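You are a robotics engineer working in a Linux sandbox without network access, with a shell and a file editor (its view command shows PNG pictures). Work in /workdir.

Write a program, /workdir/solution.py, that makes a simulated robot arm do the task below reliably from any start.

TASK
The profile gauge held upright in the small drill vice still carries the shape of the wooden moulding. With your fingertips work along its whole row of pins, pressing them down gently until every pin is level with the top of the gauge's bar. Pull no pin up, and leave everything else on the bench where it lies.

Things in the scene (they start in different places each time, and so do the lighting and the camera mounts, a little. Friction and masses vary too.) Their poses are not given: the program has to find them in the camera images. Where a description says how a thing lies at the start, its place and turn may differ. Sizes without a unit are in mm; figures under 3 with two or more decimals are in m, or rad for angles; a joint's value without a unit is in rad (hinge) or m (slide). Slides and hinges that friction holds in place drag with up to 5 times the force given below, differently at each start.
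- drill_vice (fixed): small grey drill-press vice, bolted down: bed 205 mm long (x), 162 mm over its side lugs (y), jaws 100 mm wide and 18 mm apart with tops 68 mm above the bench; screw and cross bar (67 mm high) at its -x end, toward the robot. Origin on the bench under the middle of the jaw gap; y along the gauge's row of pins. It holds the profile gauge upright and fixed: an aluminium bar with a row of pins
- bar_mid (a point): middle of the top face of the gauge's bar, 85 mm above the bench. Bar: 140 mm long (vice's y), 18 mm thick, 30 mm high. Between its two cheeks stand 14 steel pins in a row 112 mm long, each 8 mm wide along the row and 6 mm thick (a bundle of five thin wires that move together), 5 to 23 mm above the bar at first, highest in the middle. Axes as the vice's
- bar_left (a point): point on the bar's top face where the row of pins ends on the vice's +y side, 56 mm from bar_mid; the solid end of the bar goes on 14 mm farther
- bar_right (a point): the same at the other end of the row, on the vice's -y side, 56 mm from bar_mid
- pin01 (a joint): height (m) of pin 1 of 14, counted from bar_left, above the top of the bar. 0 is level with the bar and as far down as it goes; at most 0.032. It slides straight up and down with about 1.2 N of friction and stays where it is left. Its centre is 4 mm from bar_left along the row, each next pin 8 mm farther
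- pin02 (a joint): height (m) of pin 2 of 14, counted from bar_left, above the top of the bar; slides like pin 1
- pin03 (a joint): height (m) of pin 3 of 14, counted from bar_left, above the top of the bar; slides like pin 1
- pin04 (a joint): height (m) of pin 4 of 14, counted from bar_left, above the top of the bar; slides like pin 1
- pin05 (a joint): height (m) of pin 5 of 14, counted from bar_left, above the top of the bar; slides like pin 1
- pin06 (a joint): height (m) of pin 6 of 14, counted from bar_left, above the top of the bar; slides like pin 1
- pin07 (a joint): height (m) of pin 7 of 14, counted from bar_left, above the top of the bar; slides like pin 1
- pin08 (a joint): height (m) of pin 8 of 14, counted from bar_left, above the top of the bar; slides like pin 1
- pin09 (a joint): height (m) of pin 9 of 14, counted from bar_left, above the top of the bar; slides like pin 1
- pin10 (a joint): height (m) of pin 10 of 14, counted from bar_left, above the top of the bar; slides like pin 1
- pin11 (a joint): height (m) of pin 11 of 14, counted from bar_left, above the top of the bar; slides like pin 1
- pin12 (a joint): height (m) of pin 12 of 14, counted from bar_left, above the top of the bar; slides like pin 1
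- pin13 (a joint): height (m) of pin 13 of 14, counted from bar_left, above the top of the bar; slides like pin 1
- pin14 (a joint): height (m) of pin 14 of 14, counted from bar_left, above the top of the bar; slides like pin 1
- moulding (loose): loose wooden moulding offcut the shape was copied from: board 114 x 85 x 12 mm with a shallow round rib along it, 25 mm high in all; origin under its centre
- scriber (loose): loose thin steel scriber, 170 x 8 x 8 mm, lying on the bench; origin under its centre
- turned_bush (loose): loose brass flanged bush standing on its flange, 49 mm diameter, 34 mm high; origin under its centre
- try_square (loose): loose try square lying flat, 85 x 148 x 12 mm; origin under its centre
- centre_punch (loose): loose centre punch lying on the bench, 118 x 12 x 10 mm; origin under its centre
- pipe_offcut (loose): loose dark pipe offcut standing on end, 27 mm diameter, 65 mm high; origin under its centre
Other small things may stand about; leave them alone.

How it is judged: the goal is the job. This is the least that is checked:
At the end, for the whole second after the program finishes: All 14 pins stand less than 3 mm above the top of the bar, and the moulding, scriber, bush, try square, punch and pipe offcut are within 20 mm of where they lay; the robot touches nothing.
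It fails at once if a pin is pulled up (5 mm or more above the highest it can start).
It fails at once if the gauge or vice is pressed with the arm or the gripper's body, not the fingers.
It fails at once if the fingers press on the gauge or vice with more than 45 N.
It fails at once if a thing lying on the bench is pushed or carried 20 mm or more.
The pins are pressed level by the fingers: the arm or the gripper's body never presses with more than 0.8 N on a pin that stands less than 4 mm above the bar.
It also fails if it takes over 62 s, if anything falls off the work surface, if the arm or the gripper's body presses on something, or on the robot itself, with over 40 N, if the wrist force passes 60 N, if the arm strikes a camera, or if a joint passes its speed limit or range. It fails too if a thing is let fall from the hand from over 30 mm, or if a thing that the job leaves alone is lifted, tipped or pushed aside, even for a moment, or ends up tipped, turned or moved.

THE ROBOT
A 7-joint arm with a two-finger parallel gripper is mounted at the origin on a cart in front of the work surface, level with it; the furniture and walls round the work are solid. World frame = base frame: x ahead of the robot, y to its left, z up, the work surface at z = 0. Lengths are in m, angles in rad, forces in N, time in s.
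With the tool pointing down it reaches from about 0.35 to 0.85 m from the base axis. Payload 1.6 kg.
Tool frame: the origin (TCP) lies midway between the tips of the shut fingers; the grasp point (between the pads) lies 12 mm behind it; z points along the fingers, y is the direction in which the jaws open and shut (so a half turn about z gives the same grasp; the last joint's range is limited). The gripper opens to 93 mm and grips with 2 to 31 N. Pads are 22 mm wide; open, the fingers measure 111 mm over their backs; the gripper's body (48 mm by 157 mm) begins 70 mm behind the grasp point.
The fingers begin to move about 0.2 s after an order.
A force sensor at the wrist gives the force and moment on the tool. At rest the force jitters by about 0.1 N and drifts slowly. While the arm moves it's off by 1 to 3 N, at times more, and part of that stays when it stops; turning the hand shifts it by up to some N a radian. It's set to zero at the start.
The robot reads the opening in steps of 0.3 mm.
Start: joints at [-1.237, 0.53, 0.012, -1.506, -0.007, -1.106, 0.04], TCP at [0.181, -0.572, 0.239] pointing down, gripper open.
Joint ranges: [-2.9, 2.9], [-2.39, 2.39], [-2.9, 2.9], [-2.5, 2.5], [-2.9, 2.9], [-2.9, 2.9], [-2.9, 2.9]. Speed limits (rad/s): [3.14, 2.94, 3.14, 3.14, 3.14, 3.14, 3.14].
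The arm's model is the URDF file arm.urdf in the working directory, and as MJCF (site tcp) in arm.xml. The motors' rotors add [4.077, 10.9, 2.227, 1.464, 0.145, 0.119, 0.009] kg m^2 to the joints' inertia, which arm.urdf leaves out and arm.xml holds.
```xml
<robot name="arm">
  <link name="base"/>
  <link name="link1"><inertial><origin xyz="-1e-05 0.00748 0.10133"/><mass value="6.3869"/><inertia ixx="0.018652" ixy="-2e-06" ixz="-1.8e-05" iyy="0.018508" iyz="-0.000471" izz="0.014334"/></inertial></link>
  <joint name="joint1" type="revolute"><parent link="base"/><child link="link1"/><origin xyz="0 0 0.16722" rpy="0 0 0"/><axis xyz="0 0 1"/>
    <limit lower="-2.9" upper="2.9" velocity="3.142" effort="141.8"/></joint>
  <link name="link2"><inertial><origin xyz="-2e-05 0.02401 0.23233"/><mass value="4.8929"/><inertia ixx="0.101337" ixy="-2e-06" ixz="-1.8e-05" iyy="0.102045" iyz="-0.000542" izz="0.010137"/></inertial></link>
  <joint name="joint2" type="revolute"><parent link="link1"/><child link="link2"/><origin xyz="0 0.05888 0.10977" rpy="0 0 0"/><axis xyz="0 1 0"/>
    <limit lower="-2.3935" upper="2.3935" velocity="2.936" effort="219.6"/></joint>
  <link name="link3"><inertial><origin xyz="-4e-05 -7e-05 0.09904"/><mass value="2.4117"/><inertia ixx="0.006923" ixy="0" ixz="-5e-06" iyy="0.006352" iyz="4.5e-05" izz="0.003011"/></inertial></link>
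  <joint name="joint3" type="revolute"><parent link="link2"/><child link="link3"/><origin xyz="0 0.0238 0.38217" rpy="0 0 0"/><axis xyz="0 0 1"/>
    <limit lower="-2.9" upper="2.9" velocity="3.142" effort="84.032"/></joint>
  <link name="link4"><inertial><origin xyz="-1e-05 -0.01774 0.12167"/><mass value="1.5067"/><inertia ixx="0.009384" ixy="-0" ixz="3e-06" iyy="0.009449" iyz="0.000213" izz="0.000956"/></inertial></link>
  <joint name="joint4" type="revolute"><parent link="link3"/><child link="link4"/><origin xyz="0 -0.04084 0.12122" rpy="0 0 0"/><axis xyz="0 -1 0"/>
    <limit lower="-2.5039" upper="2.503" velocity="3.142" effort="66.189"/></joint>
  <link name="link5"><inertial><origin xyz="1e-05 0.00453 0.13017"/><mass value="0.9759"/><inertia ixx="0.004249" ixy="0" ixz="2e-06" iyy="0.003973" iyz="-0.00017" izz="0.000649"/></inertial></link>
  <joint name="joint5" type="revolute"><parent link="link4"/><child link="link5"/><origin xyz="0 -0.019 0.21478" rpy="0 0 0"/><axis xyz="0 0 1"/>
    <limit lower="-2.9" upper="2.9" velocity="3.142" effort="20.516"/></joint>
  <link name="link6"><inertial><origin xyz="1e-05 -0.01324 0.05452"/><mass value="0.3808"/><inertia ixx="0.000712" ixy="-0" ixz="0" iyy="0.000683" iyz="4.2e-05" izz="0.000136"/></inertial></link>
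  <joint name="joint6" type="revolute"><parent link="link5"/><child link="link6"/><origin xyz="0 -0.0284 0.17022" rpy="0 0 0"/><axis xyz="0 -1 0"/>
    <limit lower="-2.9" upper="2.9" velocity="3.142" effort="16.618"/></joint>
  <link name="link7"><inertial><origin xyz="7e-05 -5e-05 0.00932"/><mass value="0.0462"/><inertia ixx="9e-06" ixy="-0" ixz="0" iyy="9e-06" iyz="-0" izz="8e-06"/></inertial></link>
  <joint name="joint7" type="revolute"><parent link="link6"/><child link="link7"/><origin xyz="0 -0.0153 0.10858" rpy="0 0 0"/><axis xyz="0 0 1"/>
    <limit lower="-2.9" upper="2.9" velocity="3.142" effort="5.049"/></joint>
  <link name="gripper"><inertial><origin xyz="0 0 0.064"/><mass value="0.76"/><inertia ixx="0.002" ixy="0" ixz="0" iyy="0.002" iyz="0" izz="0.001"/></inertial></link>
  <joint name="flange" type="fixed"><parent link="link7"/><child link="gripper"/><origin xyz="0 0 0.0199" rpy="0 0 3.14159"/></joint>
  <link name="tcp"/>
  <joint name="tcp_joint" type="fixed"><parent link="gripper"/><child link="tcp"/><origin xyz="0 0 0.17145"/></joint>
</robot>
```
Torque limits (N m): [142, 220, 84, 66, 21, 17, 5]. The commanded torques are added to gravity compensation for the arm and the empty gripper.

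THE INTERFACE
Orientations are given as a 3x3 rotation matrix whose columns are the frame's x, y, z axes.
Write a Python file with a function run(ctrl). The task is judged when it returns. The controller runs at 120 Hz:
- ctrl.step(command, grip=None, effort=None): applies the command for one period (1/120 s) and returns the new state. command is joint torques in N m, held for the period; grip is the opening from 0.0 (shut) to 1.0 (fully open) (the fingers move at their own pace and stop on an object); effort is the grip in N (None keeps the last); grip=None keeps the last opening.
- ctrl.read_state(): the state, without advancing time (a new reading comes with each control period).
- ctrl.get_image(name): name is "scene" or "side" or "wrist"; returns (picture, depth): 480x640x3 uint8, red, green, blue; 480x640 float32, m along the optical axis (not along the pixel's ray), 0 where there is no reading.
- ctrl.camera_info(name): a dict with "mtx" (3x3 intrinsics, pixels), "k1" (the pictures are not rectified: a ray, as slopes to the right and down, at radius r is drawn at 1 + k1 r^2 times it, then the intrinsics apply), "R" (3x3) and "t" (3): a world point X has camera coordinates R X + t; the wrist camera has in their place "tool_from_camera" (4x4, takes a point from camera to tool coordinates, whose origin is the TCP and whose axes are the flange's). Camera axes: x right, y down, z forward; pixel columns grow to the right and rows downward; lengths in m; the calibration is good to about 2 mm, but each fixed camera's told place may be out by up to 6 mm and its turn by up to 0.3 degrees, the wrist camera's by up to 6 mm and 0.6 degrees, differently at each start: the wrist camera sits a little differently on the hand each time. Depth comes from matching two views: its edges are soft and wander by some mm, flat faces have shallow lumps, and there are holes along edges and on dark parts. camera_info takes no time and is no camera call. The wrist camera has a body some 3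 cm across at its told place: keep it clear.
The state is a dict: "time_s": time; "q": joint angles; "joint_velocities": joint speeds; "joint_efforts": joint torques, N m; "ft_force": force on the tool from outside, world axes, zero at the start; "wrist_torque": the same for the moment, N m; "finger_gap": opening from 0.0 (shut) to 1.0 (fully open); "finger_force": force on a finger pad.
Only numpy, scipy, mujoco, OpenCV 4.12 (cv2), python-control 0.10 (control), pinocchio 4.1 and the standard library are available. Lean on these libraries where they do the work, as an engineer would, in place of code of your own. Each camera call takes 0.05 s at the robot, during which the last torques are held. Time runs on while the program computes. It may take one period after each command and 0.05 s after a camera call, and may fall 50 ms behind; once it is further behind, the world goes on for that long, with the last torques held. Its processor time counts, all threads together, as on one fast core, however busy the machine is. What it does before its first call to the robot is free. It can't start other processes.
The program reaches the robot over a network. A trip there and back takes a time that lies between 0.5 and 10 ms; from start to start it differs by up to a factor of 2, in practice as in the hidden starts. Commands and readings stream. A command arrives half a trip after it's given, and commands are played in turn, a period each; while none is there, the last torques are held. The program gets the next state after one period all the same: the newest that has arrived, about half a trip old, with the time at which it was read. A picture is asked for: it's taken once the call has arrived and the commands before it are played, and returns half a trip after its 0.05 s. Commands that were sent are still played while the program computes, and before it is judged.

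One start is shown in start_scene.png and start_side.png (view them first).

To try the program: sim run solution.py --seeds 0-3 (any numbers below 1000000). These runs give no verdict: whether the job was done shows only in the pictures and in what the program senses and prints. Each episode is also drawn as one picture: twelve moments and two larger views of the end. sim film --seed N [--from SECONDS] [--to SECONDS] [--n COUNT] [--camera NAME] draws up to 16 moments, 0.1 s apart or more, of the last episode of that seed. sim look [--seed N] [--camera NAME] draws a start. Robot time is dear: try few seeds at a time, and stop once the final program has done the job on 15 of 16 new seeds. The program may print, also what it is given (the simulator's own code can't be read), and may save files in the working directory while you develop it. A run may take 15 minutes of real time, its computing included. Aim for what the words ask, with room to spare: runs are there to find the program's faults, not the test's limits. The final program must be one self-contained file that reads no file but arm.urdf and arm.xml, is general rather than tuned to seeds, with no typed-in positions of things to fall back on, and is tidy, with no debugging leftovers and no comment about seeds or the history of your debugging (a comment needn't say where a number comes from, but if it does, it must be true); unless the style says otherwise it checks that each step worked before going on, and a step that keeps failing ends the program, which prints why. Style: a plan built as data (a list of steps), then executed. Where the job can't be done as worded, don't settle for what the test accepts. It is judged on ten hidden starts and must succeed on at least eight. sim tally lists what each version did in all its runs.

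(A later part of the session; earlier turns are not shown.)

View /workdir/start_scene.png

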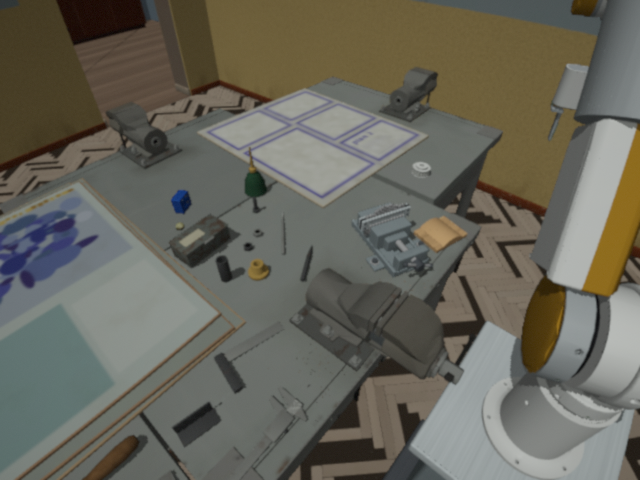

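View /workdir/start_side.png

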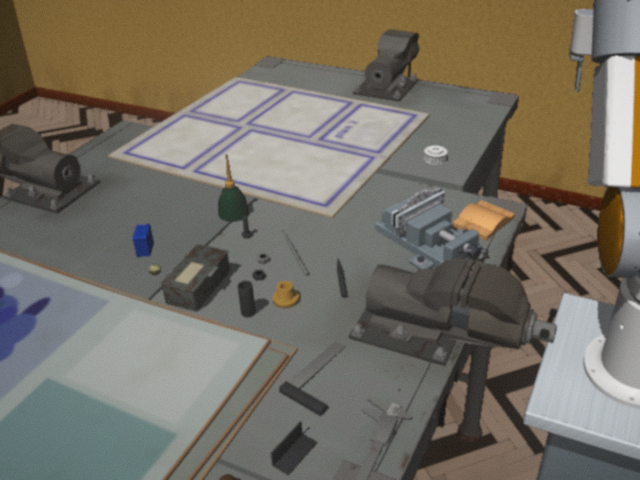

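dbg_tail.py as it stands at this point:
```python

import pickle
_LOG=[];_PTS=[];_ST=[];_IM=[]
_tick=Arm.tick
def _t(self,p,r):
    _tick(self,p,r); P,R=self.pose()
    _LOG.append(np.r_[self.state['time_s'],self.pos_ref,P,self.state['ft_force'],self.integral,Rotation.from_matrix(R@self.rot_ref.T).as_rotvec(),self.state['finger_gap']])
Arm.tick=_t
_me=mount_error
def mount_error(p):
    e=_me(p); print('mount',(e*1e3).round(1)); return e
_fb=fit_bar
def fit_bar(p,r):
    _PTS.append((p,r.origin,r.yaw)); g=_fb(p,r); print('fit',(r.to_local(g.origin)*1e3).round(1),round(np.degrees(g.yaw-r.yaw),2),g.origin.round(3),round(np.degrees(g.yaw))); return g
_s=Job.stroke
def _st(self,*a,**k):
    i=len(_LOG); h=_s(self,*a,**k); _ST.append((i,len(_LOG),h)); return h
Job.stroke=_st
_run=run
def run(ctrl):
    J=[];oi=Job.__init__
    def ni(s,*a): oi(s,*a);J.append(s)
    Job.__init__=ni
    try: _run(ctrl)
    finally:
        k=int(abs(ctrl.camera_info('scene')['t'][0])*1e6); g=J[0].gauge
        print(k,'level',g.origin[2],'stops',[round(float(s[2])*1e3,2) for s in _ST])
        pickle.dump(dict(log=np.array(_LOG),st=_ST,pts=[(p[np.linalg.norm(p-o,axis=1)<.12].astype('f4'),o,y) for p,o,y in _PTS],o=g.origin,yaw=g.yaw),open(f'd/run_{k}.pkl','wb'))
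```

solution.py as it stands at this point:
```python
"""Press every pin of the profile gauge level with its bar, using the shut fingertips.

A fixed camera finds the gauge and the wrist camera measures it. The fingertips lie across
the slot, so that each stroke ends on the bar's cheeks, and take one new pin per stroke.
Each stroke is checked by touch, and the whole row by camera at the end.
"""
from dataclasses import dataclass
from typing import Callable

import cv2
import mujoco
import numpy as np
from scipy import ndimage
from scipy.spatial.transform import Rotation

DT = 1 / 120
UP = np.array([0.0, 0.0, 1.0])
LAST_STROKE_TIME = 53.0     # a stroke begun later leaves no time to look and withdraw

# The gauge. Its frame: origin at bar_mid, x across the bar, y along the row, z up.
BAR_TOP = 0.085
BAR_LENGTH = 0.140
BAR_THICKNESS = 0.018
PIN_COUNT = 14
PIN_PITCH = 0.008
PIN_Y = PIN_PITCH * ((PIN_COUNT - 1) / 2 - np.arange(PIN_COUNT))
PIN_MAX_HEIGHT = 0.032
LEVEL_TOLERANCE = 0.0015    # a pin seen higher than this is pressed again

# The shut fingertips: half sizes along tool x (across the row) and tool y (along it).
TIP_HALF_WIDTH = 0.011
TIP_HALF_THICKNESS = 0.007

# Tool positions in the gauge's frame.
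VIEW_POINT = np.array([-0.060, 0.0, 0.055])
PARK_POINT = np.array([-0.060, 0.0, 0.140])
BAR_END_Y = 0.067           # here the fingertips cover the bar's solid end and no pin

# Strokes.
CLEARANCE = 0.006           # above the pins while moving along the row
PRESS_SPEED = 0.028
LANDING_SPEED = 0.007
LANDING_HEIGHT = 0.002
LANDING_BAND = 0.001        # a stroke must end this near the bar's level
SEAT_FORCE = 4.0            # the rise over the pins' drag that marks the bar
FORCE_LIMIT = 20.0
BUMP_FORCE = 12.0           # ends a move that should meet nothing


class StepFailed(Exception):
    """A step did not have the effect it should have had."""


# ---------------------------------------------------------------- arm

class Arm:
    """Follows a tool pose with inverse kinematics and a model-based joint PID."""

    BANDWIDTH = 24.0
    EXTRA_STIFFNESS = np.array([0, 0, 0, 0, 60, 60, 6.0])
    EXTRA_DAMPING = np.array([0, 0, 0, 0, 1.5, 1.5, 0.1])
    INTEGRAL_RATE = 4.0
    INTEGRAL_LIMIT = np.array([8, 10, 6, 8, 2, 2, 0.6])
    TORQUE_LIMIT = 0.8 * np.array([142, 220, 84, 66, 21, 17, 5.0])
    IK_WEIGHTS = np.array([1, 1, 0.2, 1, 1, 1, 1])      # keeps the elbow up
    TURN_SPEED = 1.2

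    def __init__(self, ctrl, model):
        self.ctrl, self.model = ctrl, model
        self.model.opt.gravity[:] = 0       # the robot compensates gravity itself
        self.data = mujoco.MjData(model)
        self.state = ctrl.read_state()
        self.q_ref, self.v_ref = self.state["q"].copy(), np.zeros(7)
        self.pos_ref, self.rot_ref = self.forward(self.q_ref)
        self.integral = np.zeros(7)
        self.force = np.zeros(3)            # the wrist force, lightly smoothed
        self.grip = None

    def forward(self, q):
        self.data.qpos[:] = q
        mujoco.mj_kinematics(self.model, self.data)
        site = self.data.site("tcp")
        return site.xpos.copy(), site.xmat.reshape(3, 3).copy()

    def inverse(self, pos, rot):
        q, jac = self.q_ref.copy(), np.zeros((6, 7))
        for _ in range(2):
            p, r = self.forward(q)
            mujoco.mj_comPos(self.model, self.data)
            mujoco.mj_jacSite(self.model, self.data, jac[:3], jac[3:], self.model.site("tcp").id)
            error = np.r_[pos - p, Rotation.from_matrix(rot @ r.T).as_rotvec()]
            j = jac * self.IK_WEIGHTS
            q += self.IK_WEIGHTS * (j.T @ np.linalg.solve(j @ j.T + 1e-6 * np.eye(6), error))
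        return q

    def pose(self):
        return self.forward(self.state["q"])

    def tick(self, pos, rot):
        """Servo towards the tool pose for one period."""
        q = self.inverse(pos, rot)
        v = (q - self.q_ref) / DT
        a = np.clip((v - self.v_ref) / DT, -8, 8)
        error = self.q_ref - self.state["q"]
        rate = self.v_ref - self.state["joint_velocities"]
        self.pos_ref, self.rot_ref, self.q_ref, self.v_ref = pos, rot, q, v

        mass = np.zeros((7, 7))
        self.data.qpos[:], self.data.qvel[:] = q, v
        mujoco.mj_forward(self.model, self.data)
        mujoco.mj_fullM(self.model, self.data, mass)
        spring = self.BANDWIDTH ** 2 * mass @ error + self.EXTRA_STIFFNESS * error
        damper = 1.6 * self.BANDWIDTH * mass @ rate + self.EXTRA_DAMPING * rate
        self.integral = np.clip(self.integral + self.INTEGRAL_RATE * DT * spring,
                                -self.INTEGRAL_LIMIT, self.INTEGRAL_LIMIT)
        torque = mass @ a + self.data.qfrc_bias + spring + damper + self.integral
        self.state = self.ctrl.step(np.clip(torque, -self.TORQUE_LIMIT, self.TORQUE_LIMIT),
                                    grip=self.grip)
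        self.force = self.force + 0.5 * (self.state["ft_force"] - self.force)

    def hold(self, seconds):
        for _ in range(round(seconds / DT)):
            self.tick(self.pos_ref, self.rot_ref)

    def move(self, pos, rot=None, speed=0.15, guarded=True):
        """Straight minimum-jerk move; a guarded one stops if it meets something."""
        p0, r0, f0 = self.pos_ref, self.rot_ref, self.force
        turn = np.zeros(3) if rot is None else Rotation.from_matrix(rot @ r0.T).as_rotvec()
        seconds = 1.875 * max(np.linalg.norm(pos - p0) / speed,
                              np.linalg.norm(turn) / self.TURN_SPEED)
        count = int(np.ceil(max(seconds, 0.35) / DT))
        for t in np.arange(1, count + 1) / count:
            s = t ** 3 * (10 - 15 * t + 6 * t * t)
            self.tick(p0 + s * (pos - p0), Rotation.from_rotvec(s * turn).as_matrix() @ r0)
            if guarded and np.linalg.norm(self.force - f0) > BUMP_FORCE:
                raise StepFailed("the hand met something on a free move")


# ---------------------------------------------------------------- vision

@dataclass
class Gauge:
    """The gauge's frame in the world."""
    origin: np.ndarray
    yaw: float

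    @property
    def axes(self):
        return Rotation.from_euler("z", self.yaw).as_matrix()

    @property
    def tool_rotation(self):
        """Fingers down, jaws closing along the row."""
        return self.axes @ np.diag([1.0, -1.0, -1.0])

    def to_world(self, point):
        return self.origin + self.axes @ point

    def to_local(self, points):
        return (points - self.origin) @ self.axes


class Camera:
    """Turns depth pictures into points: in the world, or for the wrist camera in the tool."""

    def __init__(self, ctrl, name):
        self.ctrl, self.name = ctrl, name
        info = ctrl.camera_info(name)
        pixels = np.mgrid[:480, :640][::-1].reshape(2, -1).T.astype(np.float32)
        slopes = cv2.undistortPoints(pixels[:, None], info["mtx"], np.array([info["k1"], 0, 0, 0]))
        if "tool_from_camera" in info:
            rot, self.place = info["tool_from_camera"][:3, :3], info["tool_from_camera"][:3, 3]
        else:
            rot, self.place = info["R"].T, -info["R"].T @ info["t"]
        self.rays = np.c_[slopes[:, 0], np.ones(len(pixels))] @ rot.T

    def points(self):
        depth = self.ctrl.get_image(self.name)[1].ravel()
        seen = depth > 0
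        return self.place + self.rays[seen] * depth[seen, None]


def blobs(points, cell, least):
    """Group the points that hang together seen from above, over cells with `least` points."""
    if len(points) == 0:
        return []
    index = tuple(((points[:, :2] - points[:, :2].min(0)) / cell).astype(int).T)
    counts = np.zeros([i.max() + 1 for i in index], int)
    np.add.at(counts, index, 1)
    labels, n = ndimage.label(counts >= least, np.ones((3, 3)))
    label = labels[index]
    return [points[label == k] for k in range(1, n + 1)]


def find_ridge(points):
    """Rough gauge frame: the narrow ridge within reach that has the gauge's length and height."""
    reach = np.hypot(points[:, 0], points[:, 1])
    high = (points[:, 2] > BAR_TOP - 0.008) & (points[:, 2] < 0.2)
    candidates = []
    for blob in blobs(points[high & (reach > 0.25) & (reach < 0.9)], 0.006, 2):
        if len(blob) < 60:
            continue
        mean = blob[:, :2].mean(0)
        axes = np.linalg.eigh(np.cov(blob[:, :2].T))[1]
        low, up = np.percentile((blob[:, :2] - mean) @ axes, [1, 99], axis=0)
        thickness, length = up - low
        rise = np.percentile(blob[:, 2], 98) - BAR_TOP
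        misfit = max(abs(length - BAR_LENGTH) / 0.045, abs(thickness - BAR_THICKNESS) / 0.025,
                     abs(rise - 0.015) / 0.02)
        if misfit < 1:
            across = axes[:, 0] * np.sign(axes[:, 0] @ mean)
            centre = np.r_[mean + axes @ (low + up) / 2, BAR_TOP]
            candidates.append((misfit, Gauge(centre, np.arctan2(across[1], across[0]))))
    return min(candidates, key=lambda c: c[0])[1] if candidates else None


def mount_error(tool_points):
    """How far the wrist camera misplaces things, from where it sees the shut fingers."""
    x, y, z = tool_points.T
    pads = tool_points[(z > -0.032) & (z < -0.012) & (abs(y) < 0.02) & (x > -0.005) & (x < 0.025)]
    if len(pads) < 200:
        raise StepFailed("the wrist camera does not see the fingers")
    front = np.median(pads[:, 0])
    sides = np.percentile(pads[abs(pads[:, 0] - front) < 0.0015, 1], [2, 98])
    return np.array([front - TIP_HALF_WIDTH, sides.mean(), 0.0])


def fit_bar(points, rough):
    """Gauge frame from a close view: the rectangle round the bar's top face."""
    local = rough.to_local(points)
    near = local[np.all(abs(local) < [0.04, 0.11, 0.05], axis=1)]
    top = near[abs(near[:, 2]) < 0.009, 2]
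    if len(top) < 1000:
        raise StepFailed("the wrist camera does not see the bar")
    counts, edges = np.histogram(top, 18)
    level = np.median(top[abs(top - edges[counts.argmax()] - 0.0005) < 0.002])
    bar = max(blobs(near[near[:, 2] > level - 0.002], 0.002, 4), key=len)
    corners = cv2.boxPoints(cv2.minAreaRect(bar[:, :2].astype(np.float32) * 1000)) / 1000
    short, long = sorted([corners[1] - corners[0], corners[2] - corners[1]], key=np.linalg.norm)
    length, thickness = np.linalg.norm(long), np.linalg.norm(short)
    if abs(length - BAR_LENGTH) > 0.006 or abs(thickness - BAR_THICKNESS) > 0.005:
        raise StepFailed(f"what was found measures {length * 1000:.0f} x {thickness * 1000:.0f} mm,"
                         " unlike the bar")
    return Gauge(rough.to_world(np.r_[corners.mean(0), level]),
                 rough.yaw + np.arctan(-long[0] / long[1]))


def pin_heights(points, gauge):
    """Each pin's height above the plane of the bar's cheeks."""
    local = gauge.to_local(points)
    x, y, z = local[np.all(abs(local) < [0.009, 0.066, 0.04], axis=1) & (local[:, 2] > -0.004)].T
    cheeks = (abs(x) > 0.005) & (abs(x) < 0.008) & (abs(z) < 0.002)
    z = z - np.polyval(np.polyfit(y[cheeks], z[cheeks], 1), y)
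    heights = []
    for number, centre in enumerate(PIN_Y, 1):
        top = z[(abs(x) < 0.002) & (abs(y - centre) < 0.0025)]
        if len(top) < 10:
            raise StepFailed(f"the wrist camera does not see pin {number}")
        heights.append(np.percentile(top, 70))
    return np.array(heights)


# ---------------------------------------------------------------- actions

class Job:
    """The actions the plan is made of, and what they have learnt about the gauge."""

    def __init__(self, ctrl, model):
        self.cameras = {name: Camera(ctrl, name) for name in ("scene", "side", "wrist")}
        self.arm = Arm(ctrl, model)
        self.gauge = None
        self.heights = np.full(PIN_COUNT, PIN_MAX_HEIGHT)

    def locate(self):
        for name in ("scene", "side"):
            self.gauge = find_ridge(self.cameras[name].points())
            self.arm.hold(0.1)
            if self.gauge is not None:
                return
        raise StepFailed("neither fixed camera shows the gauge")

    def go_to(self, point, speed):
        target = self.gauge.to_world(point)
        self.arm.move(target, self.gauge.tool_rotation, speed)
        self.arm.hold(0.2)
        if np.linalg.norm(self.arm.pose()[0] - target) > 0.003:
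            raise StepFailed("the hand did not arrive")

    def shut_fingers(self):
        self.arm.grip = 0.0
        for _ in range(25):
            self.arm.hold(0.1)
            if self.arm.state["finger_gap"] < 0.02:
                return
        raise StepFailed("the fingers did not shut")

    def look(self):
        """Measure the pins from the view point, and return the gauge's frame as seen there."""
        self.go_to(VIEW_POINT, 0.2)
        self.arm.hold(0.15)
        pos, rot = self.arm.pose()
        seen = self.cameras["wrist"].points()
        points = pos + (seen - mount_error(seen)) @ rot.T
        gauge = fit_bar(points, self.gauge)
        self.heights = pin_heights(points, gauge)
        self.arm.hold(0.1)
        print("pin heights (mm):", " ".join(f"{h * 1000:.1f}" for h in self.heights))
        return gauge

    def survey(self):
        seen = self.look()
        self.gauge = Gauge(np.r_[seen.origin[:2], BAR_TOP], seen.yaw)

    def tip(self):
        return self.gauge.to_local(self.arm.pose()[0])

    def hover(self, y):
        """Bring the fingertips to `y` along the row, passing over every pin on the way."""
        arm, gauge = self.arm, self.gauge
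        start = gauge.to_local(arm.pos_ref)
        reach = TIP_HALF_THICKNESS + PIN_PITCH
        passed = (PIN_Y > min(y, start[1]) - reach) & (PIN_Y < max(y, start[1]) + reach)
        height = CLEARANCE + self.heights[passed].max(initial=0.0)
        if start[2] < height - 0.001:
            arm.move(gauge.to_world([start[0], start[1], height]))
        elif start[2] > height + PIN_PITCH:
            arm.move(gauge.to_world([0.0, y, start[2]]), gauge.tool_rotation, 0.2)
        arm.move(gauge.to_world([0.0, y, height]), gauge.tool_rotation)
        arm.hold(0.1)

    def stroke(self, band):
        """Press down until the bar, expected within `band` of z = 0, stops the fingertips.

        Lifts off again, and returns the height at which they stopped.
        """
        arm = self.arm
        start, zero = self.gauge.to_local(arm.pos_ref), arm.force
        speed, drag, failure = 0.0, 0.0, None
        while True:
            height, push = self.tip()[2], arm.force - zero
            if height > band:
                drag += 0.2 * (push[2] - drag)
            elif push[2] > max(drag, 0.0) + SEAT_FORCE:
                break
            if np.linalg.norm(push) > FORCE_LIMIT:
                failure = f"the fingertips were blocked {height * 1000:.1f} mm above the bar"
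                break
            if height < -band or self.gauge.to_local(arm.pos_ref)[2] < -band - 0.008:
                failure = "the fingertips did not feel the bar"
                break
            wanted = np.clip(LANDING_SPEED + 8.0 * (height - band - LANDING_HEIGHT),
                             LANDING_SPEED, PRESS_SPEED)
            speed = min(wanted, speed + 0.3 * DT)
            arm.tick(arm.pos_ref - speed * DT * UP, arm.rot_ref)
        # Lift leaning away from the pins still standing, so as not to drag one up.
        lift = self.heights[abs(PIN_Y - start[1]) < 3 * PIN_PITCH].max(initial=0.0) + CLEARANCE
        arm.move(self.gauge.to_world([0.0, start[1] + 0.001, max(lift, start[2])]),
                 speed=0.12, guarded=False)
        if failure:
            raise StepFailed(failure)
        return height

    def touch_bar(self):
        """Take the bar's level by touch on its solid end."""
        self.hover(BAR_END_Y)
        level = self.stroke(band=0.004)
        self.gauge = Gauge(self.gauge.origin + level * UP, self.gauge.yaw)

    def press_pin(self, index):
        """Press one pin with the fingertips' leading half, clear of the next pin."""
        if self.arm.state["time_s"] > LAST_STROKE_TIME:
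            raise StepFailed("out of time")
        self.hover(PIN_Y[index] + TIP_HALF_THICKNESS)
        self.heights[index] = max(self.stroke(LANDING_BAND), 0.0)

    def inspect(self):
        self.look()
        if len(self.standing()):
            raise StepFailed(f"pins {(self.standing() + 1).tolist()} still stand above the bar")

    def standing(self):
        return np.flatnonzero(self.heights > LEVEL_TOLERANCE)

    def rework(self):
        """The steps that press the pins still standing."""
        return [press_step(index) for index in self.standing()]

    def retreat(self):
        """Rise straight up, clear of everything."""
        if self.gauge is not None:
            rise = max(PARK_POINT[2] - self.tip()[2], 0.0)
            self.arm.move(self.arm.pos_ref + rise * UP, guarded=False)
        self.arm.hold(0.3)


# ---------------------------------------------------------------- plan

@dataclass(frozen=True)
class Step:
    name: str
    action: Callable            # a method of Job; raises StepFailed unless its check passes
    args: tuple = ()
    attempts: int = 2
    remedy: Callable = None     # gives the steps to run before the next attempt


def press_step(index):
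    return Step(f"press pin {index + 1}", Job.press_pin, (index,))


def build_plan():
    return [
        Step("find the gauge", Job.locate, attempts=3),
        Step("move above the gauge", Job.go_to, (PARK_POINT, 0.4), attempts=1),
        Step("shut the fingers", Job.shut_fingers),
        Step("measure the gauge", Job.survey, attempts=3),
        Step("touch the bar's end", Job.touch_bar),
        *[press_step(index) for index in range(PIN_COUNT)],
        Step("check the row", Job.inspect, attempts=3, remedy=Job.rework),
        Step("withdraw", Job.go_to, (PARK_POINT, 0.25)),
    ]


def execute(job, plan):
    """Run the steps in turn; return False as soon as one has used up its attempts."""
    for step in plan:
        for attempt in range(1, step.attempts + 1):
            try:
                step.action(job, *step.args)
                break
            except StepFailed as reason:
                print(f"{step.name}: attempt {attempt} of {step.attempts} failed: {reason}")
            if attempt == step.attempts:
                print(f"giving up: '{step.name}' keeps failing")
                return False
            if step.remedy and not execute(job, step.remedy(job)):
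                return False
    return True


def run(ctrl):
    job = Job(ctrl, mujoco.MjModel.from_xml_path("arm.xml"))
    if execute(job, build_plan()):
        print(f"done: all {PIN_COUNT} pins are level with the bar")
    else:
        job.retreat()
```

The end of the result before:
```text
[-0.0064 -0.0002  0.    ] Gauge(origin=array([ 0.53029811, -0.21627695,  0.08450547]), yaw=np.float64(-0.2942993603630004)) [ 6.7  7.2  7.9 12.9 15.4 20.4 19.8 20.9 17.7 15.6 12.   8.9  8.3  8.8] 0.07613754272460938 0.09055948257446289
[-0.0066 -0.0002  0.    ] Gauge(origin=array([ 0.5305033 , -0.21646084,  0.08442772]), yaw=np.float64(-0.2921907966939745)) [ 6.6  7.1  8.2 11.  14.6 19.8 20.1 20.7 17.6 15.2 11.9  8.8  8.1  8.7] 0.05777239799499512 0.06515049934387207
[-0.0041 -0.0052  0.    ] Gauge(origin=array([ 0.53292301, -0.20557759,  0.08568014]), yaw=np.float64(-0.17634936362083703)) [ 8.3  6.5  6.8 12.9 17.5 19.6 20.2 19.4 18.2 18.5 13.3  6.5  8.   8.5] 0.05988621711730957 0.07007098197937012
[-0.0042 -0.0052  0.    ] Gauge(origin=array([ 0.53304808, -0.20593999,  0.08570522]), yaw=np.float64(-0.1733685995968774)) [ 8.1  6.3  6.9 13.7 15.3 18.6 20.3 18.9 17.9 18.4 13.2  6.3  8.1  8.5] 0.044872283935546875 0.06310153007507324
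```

```bash
cd /workdir; cat solution.py dbg_tail.py > dbg.py; sim run dbg.py --seeds 1-2
cat > plot.py <<'E'
import sys,pickle,numpy as np,cv2
from scipy.spatial.transform import Rotation
out=[]
for k in sys.argv[1:]:
    o=pickle.load(open(f'd/run_{k}.pkl','rb'));L=o['log'];A=Rotation.from_euler('z',o['yaw']).as_matrix()
    ref=(L[:,1:4]-o['o'])@A*1e3;p=(L[:,4:7]-o['o'])@A*1e3;F=L[:,7:10]@A;t=L[:,0]
    i0=o['st'][0][0];i1=o['st'][-1][1]
    def panel(ys,lo,hi,g,name):
        im=np.full((220,2000,3),255,'u1');Y=lambda v:(219-(v-lo)/(hi-lo)*219)
        for v in np.arange(lo,hi,g): cv2.line(im,(0,int(Y(v))),(2000,int(Y(v))),(200,)*3);cv2.putText(im,f'{v:g}',(0,int(Y(v))),0,.4,(0,0,0))
        cv2.putText(im,name,(40,15),0,.5,(0,0,0))
        for y,c in zip(ys,((0,0,255),(0,150,0),(255,0,0))): cv2.polylines(im,[np.c_[(t[i0:i1]-t[i0])/(t[i1-1]-t[i0])*1970+30,Y(y[i0:i1])].astype('i4')],False,c)
        return im
    out+=[panel([ref[:,2],p[:,2]],-5,30,5,f'z {t[i0]:.1f}-{t[i1-1]:.1f}'),panel((F-F[i0]).T,-5,20,5,'F'),panel((p-ref).T,-2,3,1,'err')]
    print(k,'max tilt mrad',abs(L[i0:i1,17:20]).max(0)*1e3,'gap',L[i0:i1,20].max())
cv2.imwrite('m.png',np.vstack(out))
E
python3 plot.py 410099 375283
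```

View /workdir/m.png

```text
seed 1: ran (39.15 s, 0.06 s of it while the program computed)
  peaks (forces smoothed over 0.04 s; joint_speed as a share of its limit): {'wrist_N': 10.37, 'joint_speed': 0.25}
  printed:
    mount [-4.2 -5.1  0. ]
    fit [-1.3 -7.4  0.7] 1.14 [ 0.533 -0.206  0.086] -10
    pin heights (mm): 8.1 6.3 6.6 11.9 17.6 19.3 20.3 19.5 17.7 18.5 13.2 6.3 7.9 8.6
    mount [-4.2 -5.2  0. ]
    fit [-0.4 -0.   0.6] 0.08 [ 0.533 -0.206  0.086] -10
    pin heights (mm): -0.2 0.1 -0.3 -0.4 -0.5 -0.1 0.0 0.0 -0.1 -0.1 0.3 0.3 0.2 0.2
    done: all 14 pins are level with the bar
    410099 level 0.0849943549468615 stops [-0.01, 0.01, 0.03, 0.04, 0.01, 0.03, 0.02, 0.03, 0.02, 0.04, 0.02, 0.02, 0.02, 0.04, 0.02]
seed 2: ran (39.19 s, 0.07 s of it while the program computed)
  peaks (forces smoothed over 0.04 s; joint_speed as a share of its limit): {'wrist_N': 9.44, 'joint_speed': 0.25}
  printed:
    mount [-6.4 -0.2  0. ]
    fit [ 3.6 -8.7 -0.5] 1.01 [ 0.53  -0.216  0.085] -17
    pin heights (mm): 6.6 6.9 7.9 12.8 15.8 20.7 20.2 21.0 17.8 15.3 12.1 8.9 8.3 8.8
    mount [-6.5 -0.2  0. ]
    fit [-0.  -0.3 -0.7] 0.08 [ 0.53  -0.216  0.084] -17
    pin heights (mm): 0.0 -0.5 -0.5 -0.3 -1.3 -0.4 0.1 -0.4 -0.0 0.1 0.2 -0.0 0.2 0.2
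    done: all 14 pins are level with the bar
    375283 level 0.08499869357820675 stops [-0.0, 0.01, 0.03, 0.02, 0.03, 0.04, 0.02, 0.05, 0.03, 0.02, 0.03, 0.04, 0.03, 0.04, 0.04]
seed 1 drawn, picture: /workdir/pics/film_8_1.png
seed 2 drawn, picture: /workdir/pics/film_8_2.png
2 run
410099 max tilt mrad [2.03951256 2.84687368 6.79535054] gap 0.0063934777944647065
375283 max tilt mrad [2.04518771 2.92884832 6.99999238] gap 0.0063934777944647065
```

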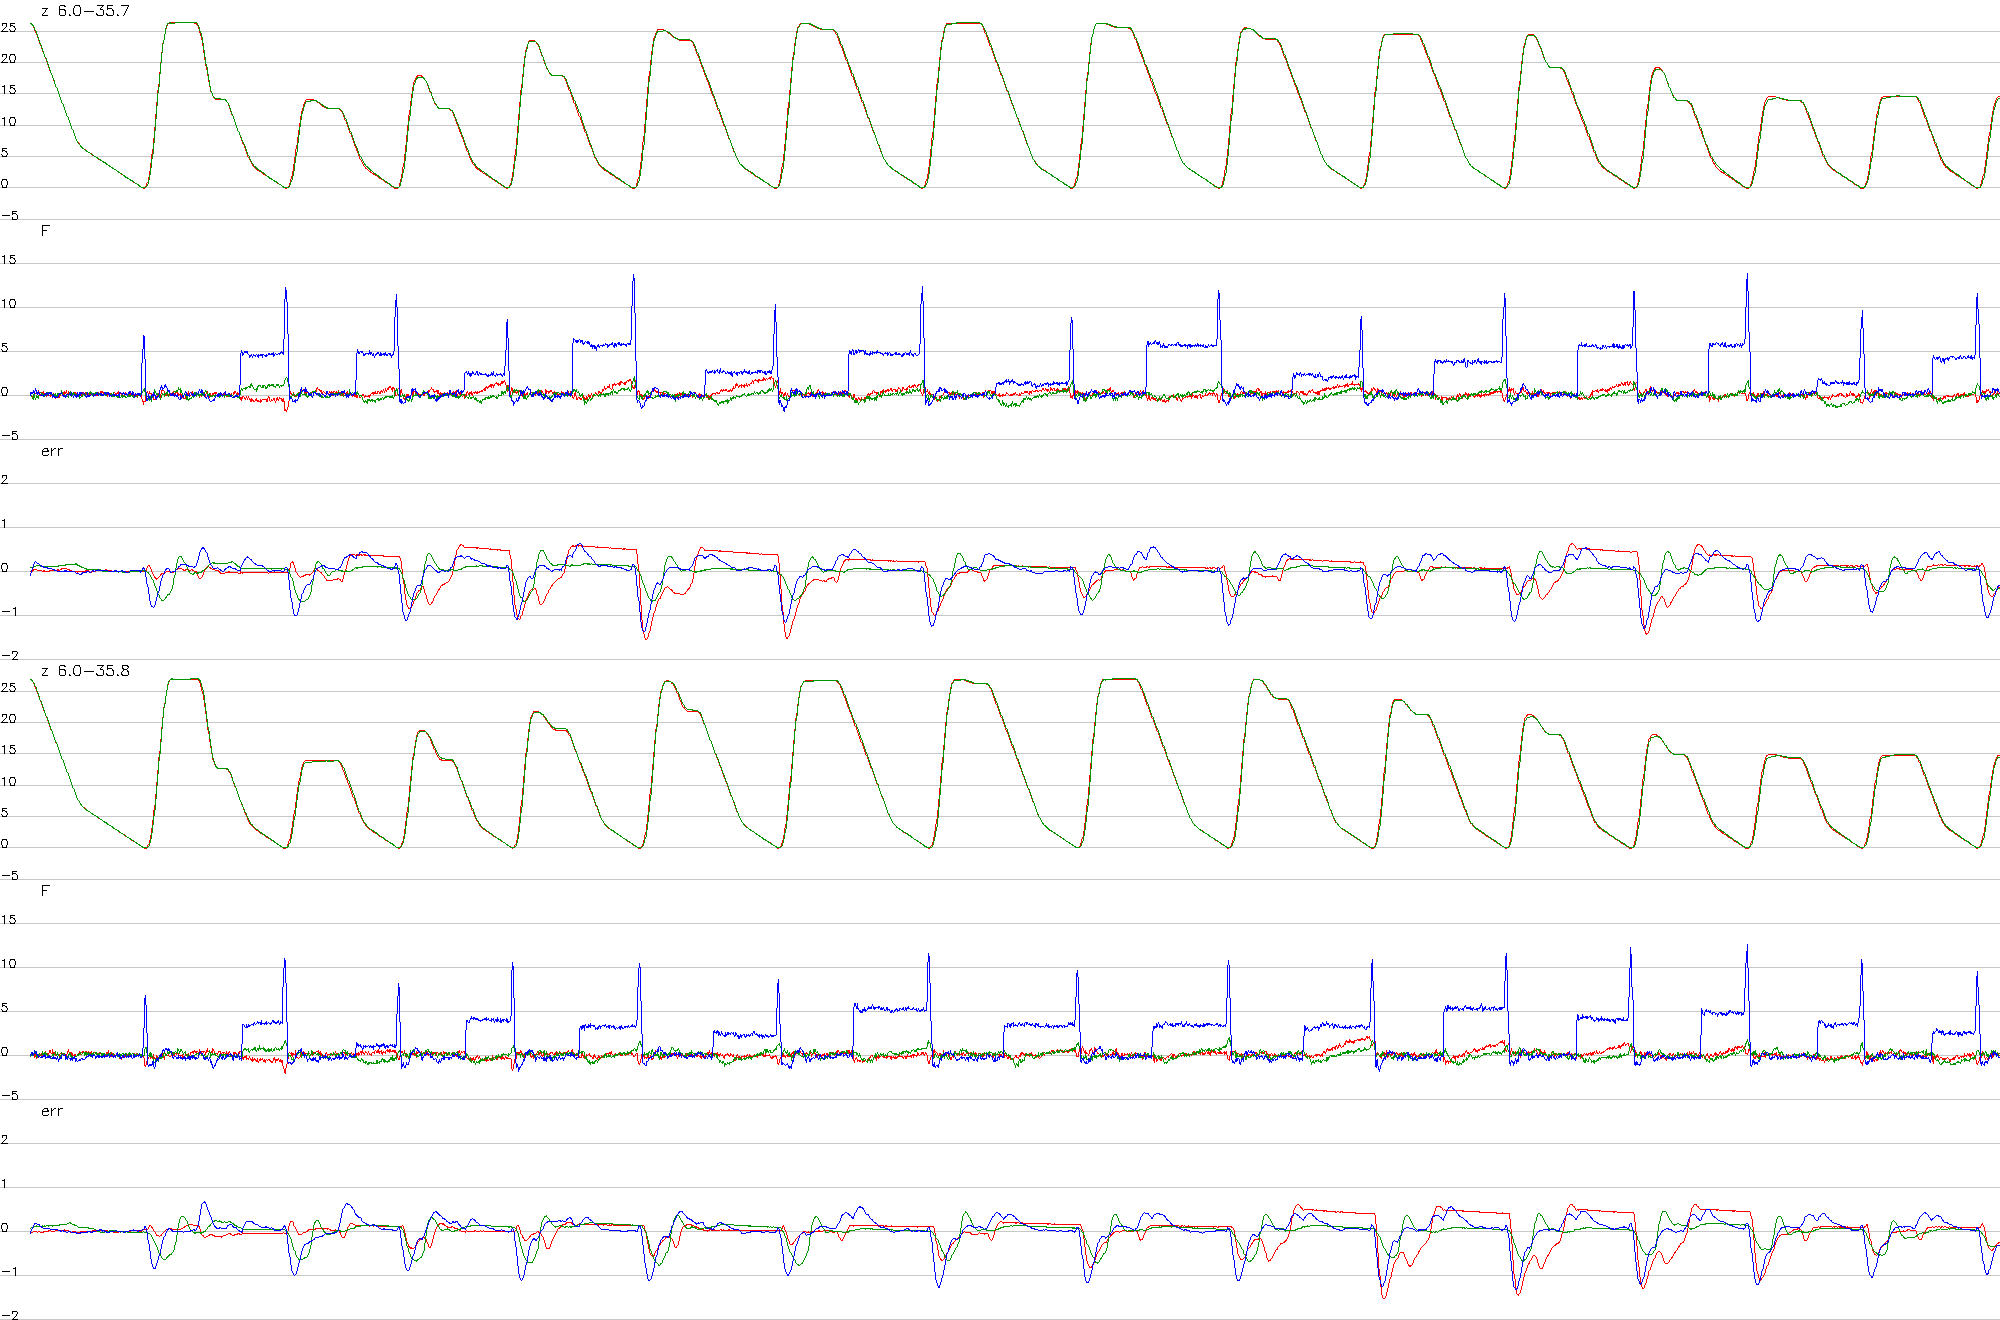

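View /workdir/pics/film_8_1.png

```bash
cd /workdir; sim film --seed 2 --from 14 --to 24 --n 6 --camera wrist
```

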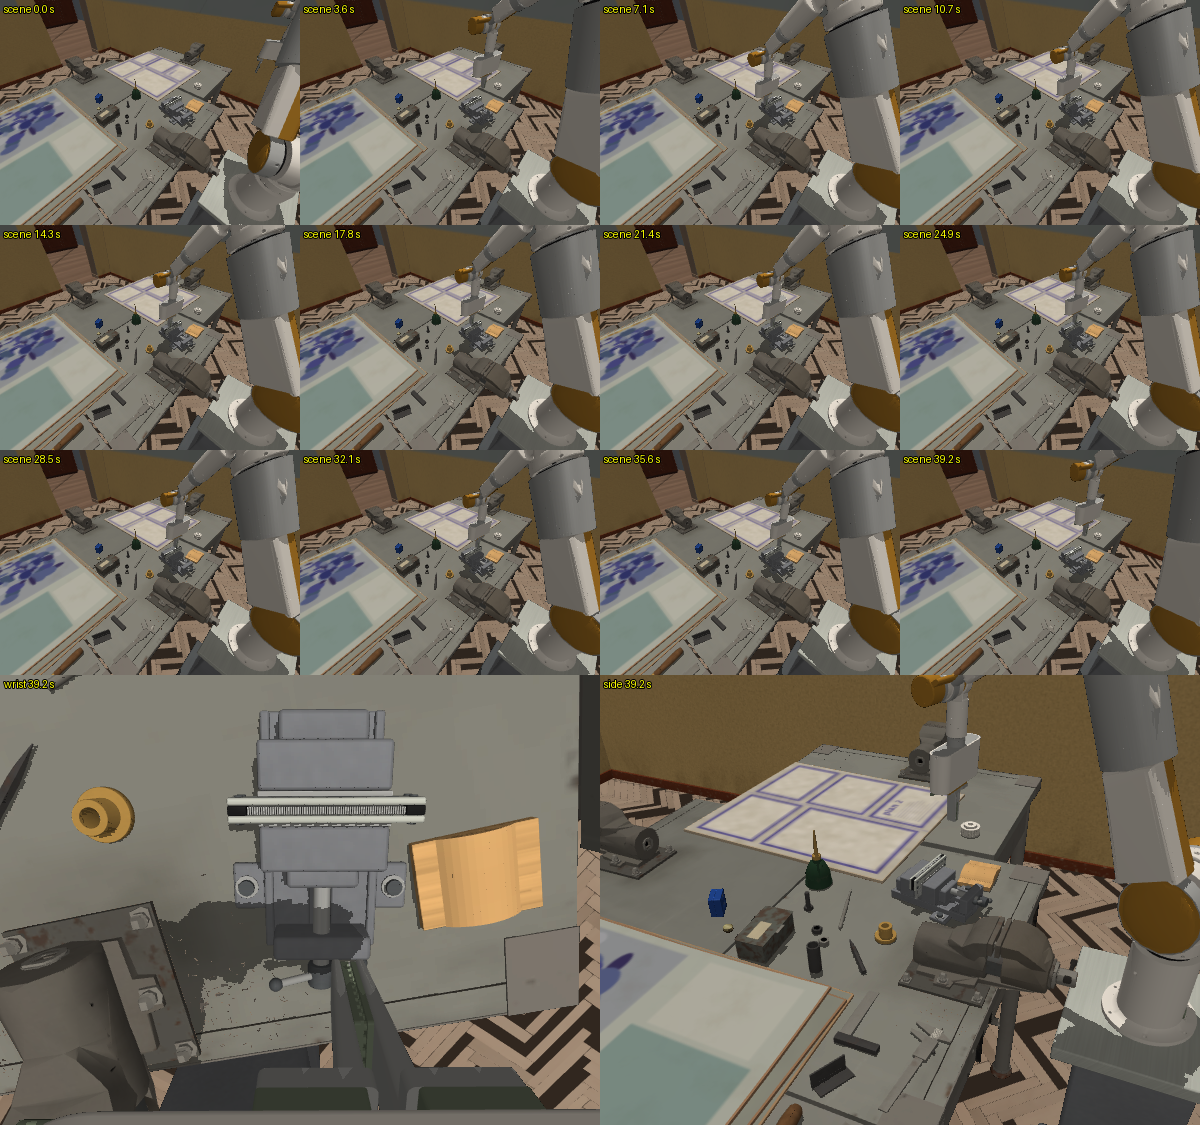

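```text
picture: /workdir/pics/part_0_2.png
```

View /workdir/pics/part_0_2.png

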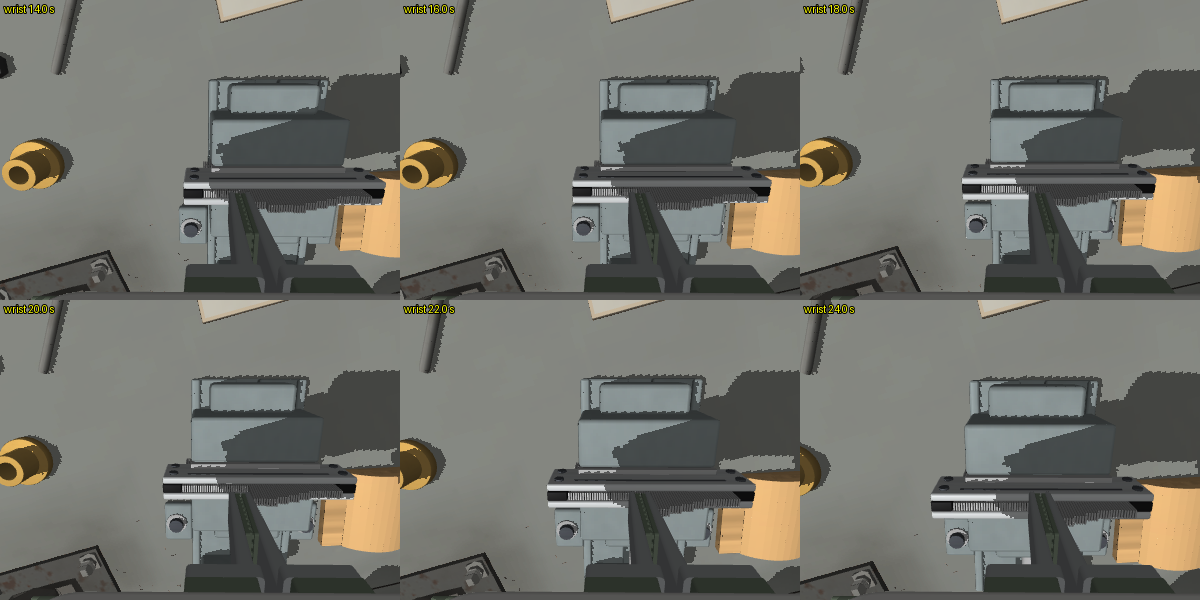

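```bash
cd /workdir; python3 - <<'E'
s=open('solution.py').read()
def rep(a,b):
    global s
    assert s.count(a)==1,a
    s=s.replace(a,b)
rep("LAST_STROKE_TIME = 53.0","LAST_STROKE_TIME = 52.0")
rep('''a guarded one stops if it meets something."""''','''a guarded one turns back if it meets something."""''')
rep('''> BUMP_FORCE:
''','''> BUMP_FORCE:
                self.move(p0, r0, speed, guarded=False)
''')
rep('''    bar = max(blobs(near[near[:, 2] > level - 0.002], 0.002, 4), key=len)
''','''    bar = max(blobs(near[near[:, 2] > level - 0.002], 0.002, 4), key=len, default=())
    if len(bar) < 1000:
        raise StepFailed("the wrist camera sees too little of the bar")
''')
rep('''    def shut_fingers(self):''','''    def rise_to(self, height):
        rise = height - self.gauge.to_local(self.arm.pos_ref)[2]
        if rise > 0.001:
            self.arm.move(self.arm.pos_ref + rise * UP, guarded=False)

    def shut_fingers(self):''')
rep('''        self.go_to(VIEW_POINT, 0.2)
''','''        self.rise_to(PIN_MAX_HEIGHT + CLEARANCE)
        self.go_to(VIEW_POINT, 0.2)
''')
rep('''        if start[2] < height - 0.001:
            arm.move(gauge.to_world([start[0], start[1], height]))
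        elif start[2] > height + PIN_PITCH:
''','''        self.rise_to(height)
        if start[2] > height + PIN_PITCH:
''')
rep('''    def press_pin(self, index):
        """Press one pin with the fingertips' leading half, clear of the next pin."""''','''    def press_pin(self, index, offset):
        """Press one pin, with the fingertips' middle `offset` from it towards pin 1."""''')
rep("self.hover(PIN_Y[index] + TIP_HALF_THICKNESS)","self.hover(PIN_Y[index] + offset)")
rep('''pins still standing."""
        return [press_step(index) for''','''pins still standing, each squarely from above."""
        return [press_step(index, 0.0) for''')
rep('''            rise = max(PARK_POINT[2] - self.tip()[2], 0.0)
            self.arm.move(self.arm.pos_ref + rise * UP, guarded=False)
''','''            self.rise_to(PARK_POINT[2])
''')
rep('''def press_step(index):
    return Step(f"press pin {index + 1}", Job.press_pin, (index,))''','''def press_step(index, offset):
    return Step(f"press pin {index + 1}", Job.press_pin, (index, offset))''')
rep('''        *[press_step(index) for''','''        # The fingertips' leading edge comes down on the middle of each pin, clear of the next.
        *[press_step(index, TIP_HALF_THICKNESS) for''')
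open('solution.py','w').write(s)
E
cat solution.py dbg_tail.py > dbg.py; cp dbg.py dbg2.py; cat >> dbg2.py <<'E'
_bp=build_plan
def build_plan(): return [s for s in _bp() if s.name not in ('press pin 6','press pin 7','press pin 8','press pin 9','press pin 14')]
E
sim run dbg2.py --seeds 3; sim run dbg.py --seeds 4-6
```

```text
seed 3: ran (39.62 s, 0.06 s of it while the program computed)
  peaks (forces smoothed over 0.04 s; joint_speed as a share of its limit): {'wrist_N': 15.12, 'joint_speed': 0.25}
  printed:
    mount [-1.8 -0.7  0. ]
    fit [-0.4 -3.9  1.5] 1.28 [ 0.462 -0.203  0.086] -15
    pin heights (mm): 5.5 8.8 6.0 9.2 17.3 19.5 20.0 21.2 17.4 17.7 12.7 6.4 8.0 9.2
    mount [-1.7 -0.8  0. ]
    fit [-0.   0.2  1.4] -0.13 [ 0.462 -0.202  0.086] -15
    pin heights (mm): -0.1 -0.3 -0.3 -2.1 -0.8 18.7 20.2 0.3 0.2 0.1 0.1 -0.1 0.1 9.3
    check the row: attempt 1 of 3 failed: pins [6, 7, 14] still stand above the bar
    mount [-1.8 -0.8  0. ]
    fit [-0.1 -0.1  1.4] -0.13 [ 0.462 -0.203  0.086] -15
    pin heights (mm): -0.1 -0.3 -0.1 -1.7 -0.7 -0.3 0.0 -0.3 0.3 0.1 0.2 -0.0 0.1 0.4
    done: all 14 pins are level with the bar
    384012 level 0.08494645264484996 stops [-0.05, 0.04, 0.05, 0.05, 0.06, 0.06, 0.02, 0.08, 0.06, 0.05, 0.06, 0.06, 0.06]
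seed 3 drawn, picture: /workdir/pics/film_9_3.png
1 run
seed 4: ran (39.5 s, 0.06 s of it while the program computed)
  peaks (forces smoothed over 0.04 s; joint_speed as a share of its limit): {'wrist_N': 10.02, 'joint_speed': 0.24}
  printed:
    mount [-0.8 -1.2  0. ]
    fit [-0.5 -2.7 -5.2] 1.77 [ 0.524 -0.255  0.08 ] -38
    pin heights (mm): 8.2 8.9 7.7 9.9 16.0 18.9 20.3 21.7 18.7 15.9 13.1 8.1 9.0 7.9
    mount [-0.8 -0.9  0. ]
    fit [ 0.2 -0.  -5.3] -0.16 [ 0.525 -0.255  0.08 ] -38
    pin heights (mm): -0.1 0.0 -0.3 -1.1 -1.0 -0.5 -0.2 0.1 0.1 0.1 -0.1 -0.0 0.0 0.0
    done: all 14 pins are level with the bar
    397077 level 0.08500193281625867 stops [0.0, 0.01, 0.03, 0.03, 0.03, 0.03, 0.04, 0.02, 0.03, 0.04, 0.03, 0.02, 0.02, 0.03, 0.03]
seed 5: ran (39.33 s, 0.05 s of it while the program computed)
  peaks (forces smoothed over 0.04 s; joint_speed as a share of its limit): {'wrist_N': 11.12, 'joint_speed': 0.26}
  printed:
    mount [1.9 0.6 0. ]
    fit [-4.6 -2.9 -2.7] 1.01 [ 0.464 -0.175  0.082] -2
    pin heights (mm): 7.6 6.4 8.5 9.5 16.5 20.3 19.1 21.6 20.4 15.1 13.6 6.0 7.5 7.3
    mount [2.  0.5 0. ]
    fit [-0.3 -0.1 -2.8] -0.25 [ 0.464 -0.175  0.082] -3
    pin heights (mm): -0.2 -0.2 -0.8 -1.6 -0.8 -0.2 0.1 0.1 0.2 0.1 -0.1 0.1 0.3 0.2
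    done: all 14 pins are level with the bar
    411256 level 0.08494747865463492 stops [-0.05, 0.04, 0.03, 0.04, 0.05, 0.04, 0.05, 0.04, 0.06, 0.05, 0.05, 0.05, 0.03, 0.05, 0.05]
seed 6: ran (39.08 s, 0.06 s of it while the program computed)
  peaks (forces smoothed over 0.04 s; joint_speed as a share of its limit): {'wrist_N': 10.95, 'joint_speed': 0.26}
  printed:
    mount [-2.4  0.8  0. ]
    fit [-4.4 -6.7  3.2] 0.92 [ 0.462 -0.191  0.088] -13
    pin heights (mm): 7.7 5.5 4.7 10.6 17.5 19.5 18.6 21.6 18.1 16.7 13.3 7.0 7.3 9.0
    mount [-2.3  0.8  0. ]
    fit [-0.3  0.2  3.1] 0.15 [ 0.462 -0.19   0.088] -13
    pin heights (mm): -0.0 -0.4 -0.8 -1.1 -0.9 -0.5 -0.3 -0.0 -0.0 -0.1 0.1 0.2 0.1 0.1
    done: all 14 pins are level with the bar
    416950 level 0.08496879674747734 stops [-0.03, 0.02, 0.02, 0.03, 0.04, 0.02, 0.02, 0.03, 0.01, 0.03, 0.04, 0.03, 0.03, 0.02, 0.02]
seed 4 drawn, picture: /workdir/pics/film_12_4.png
seed 5 drawn, picture: /workdir/pics/film_12_5.png
seed 6 drawn, picture: /workdir/pics/film_12_6.png
3 run
```

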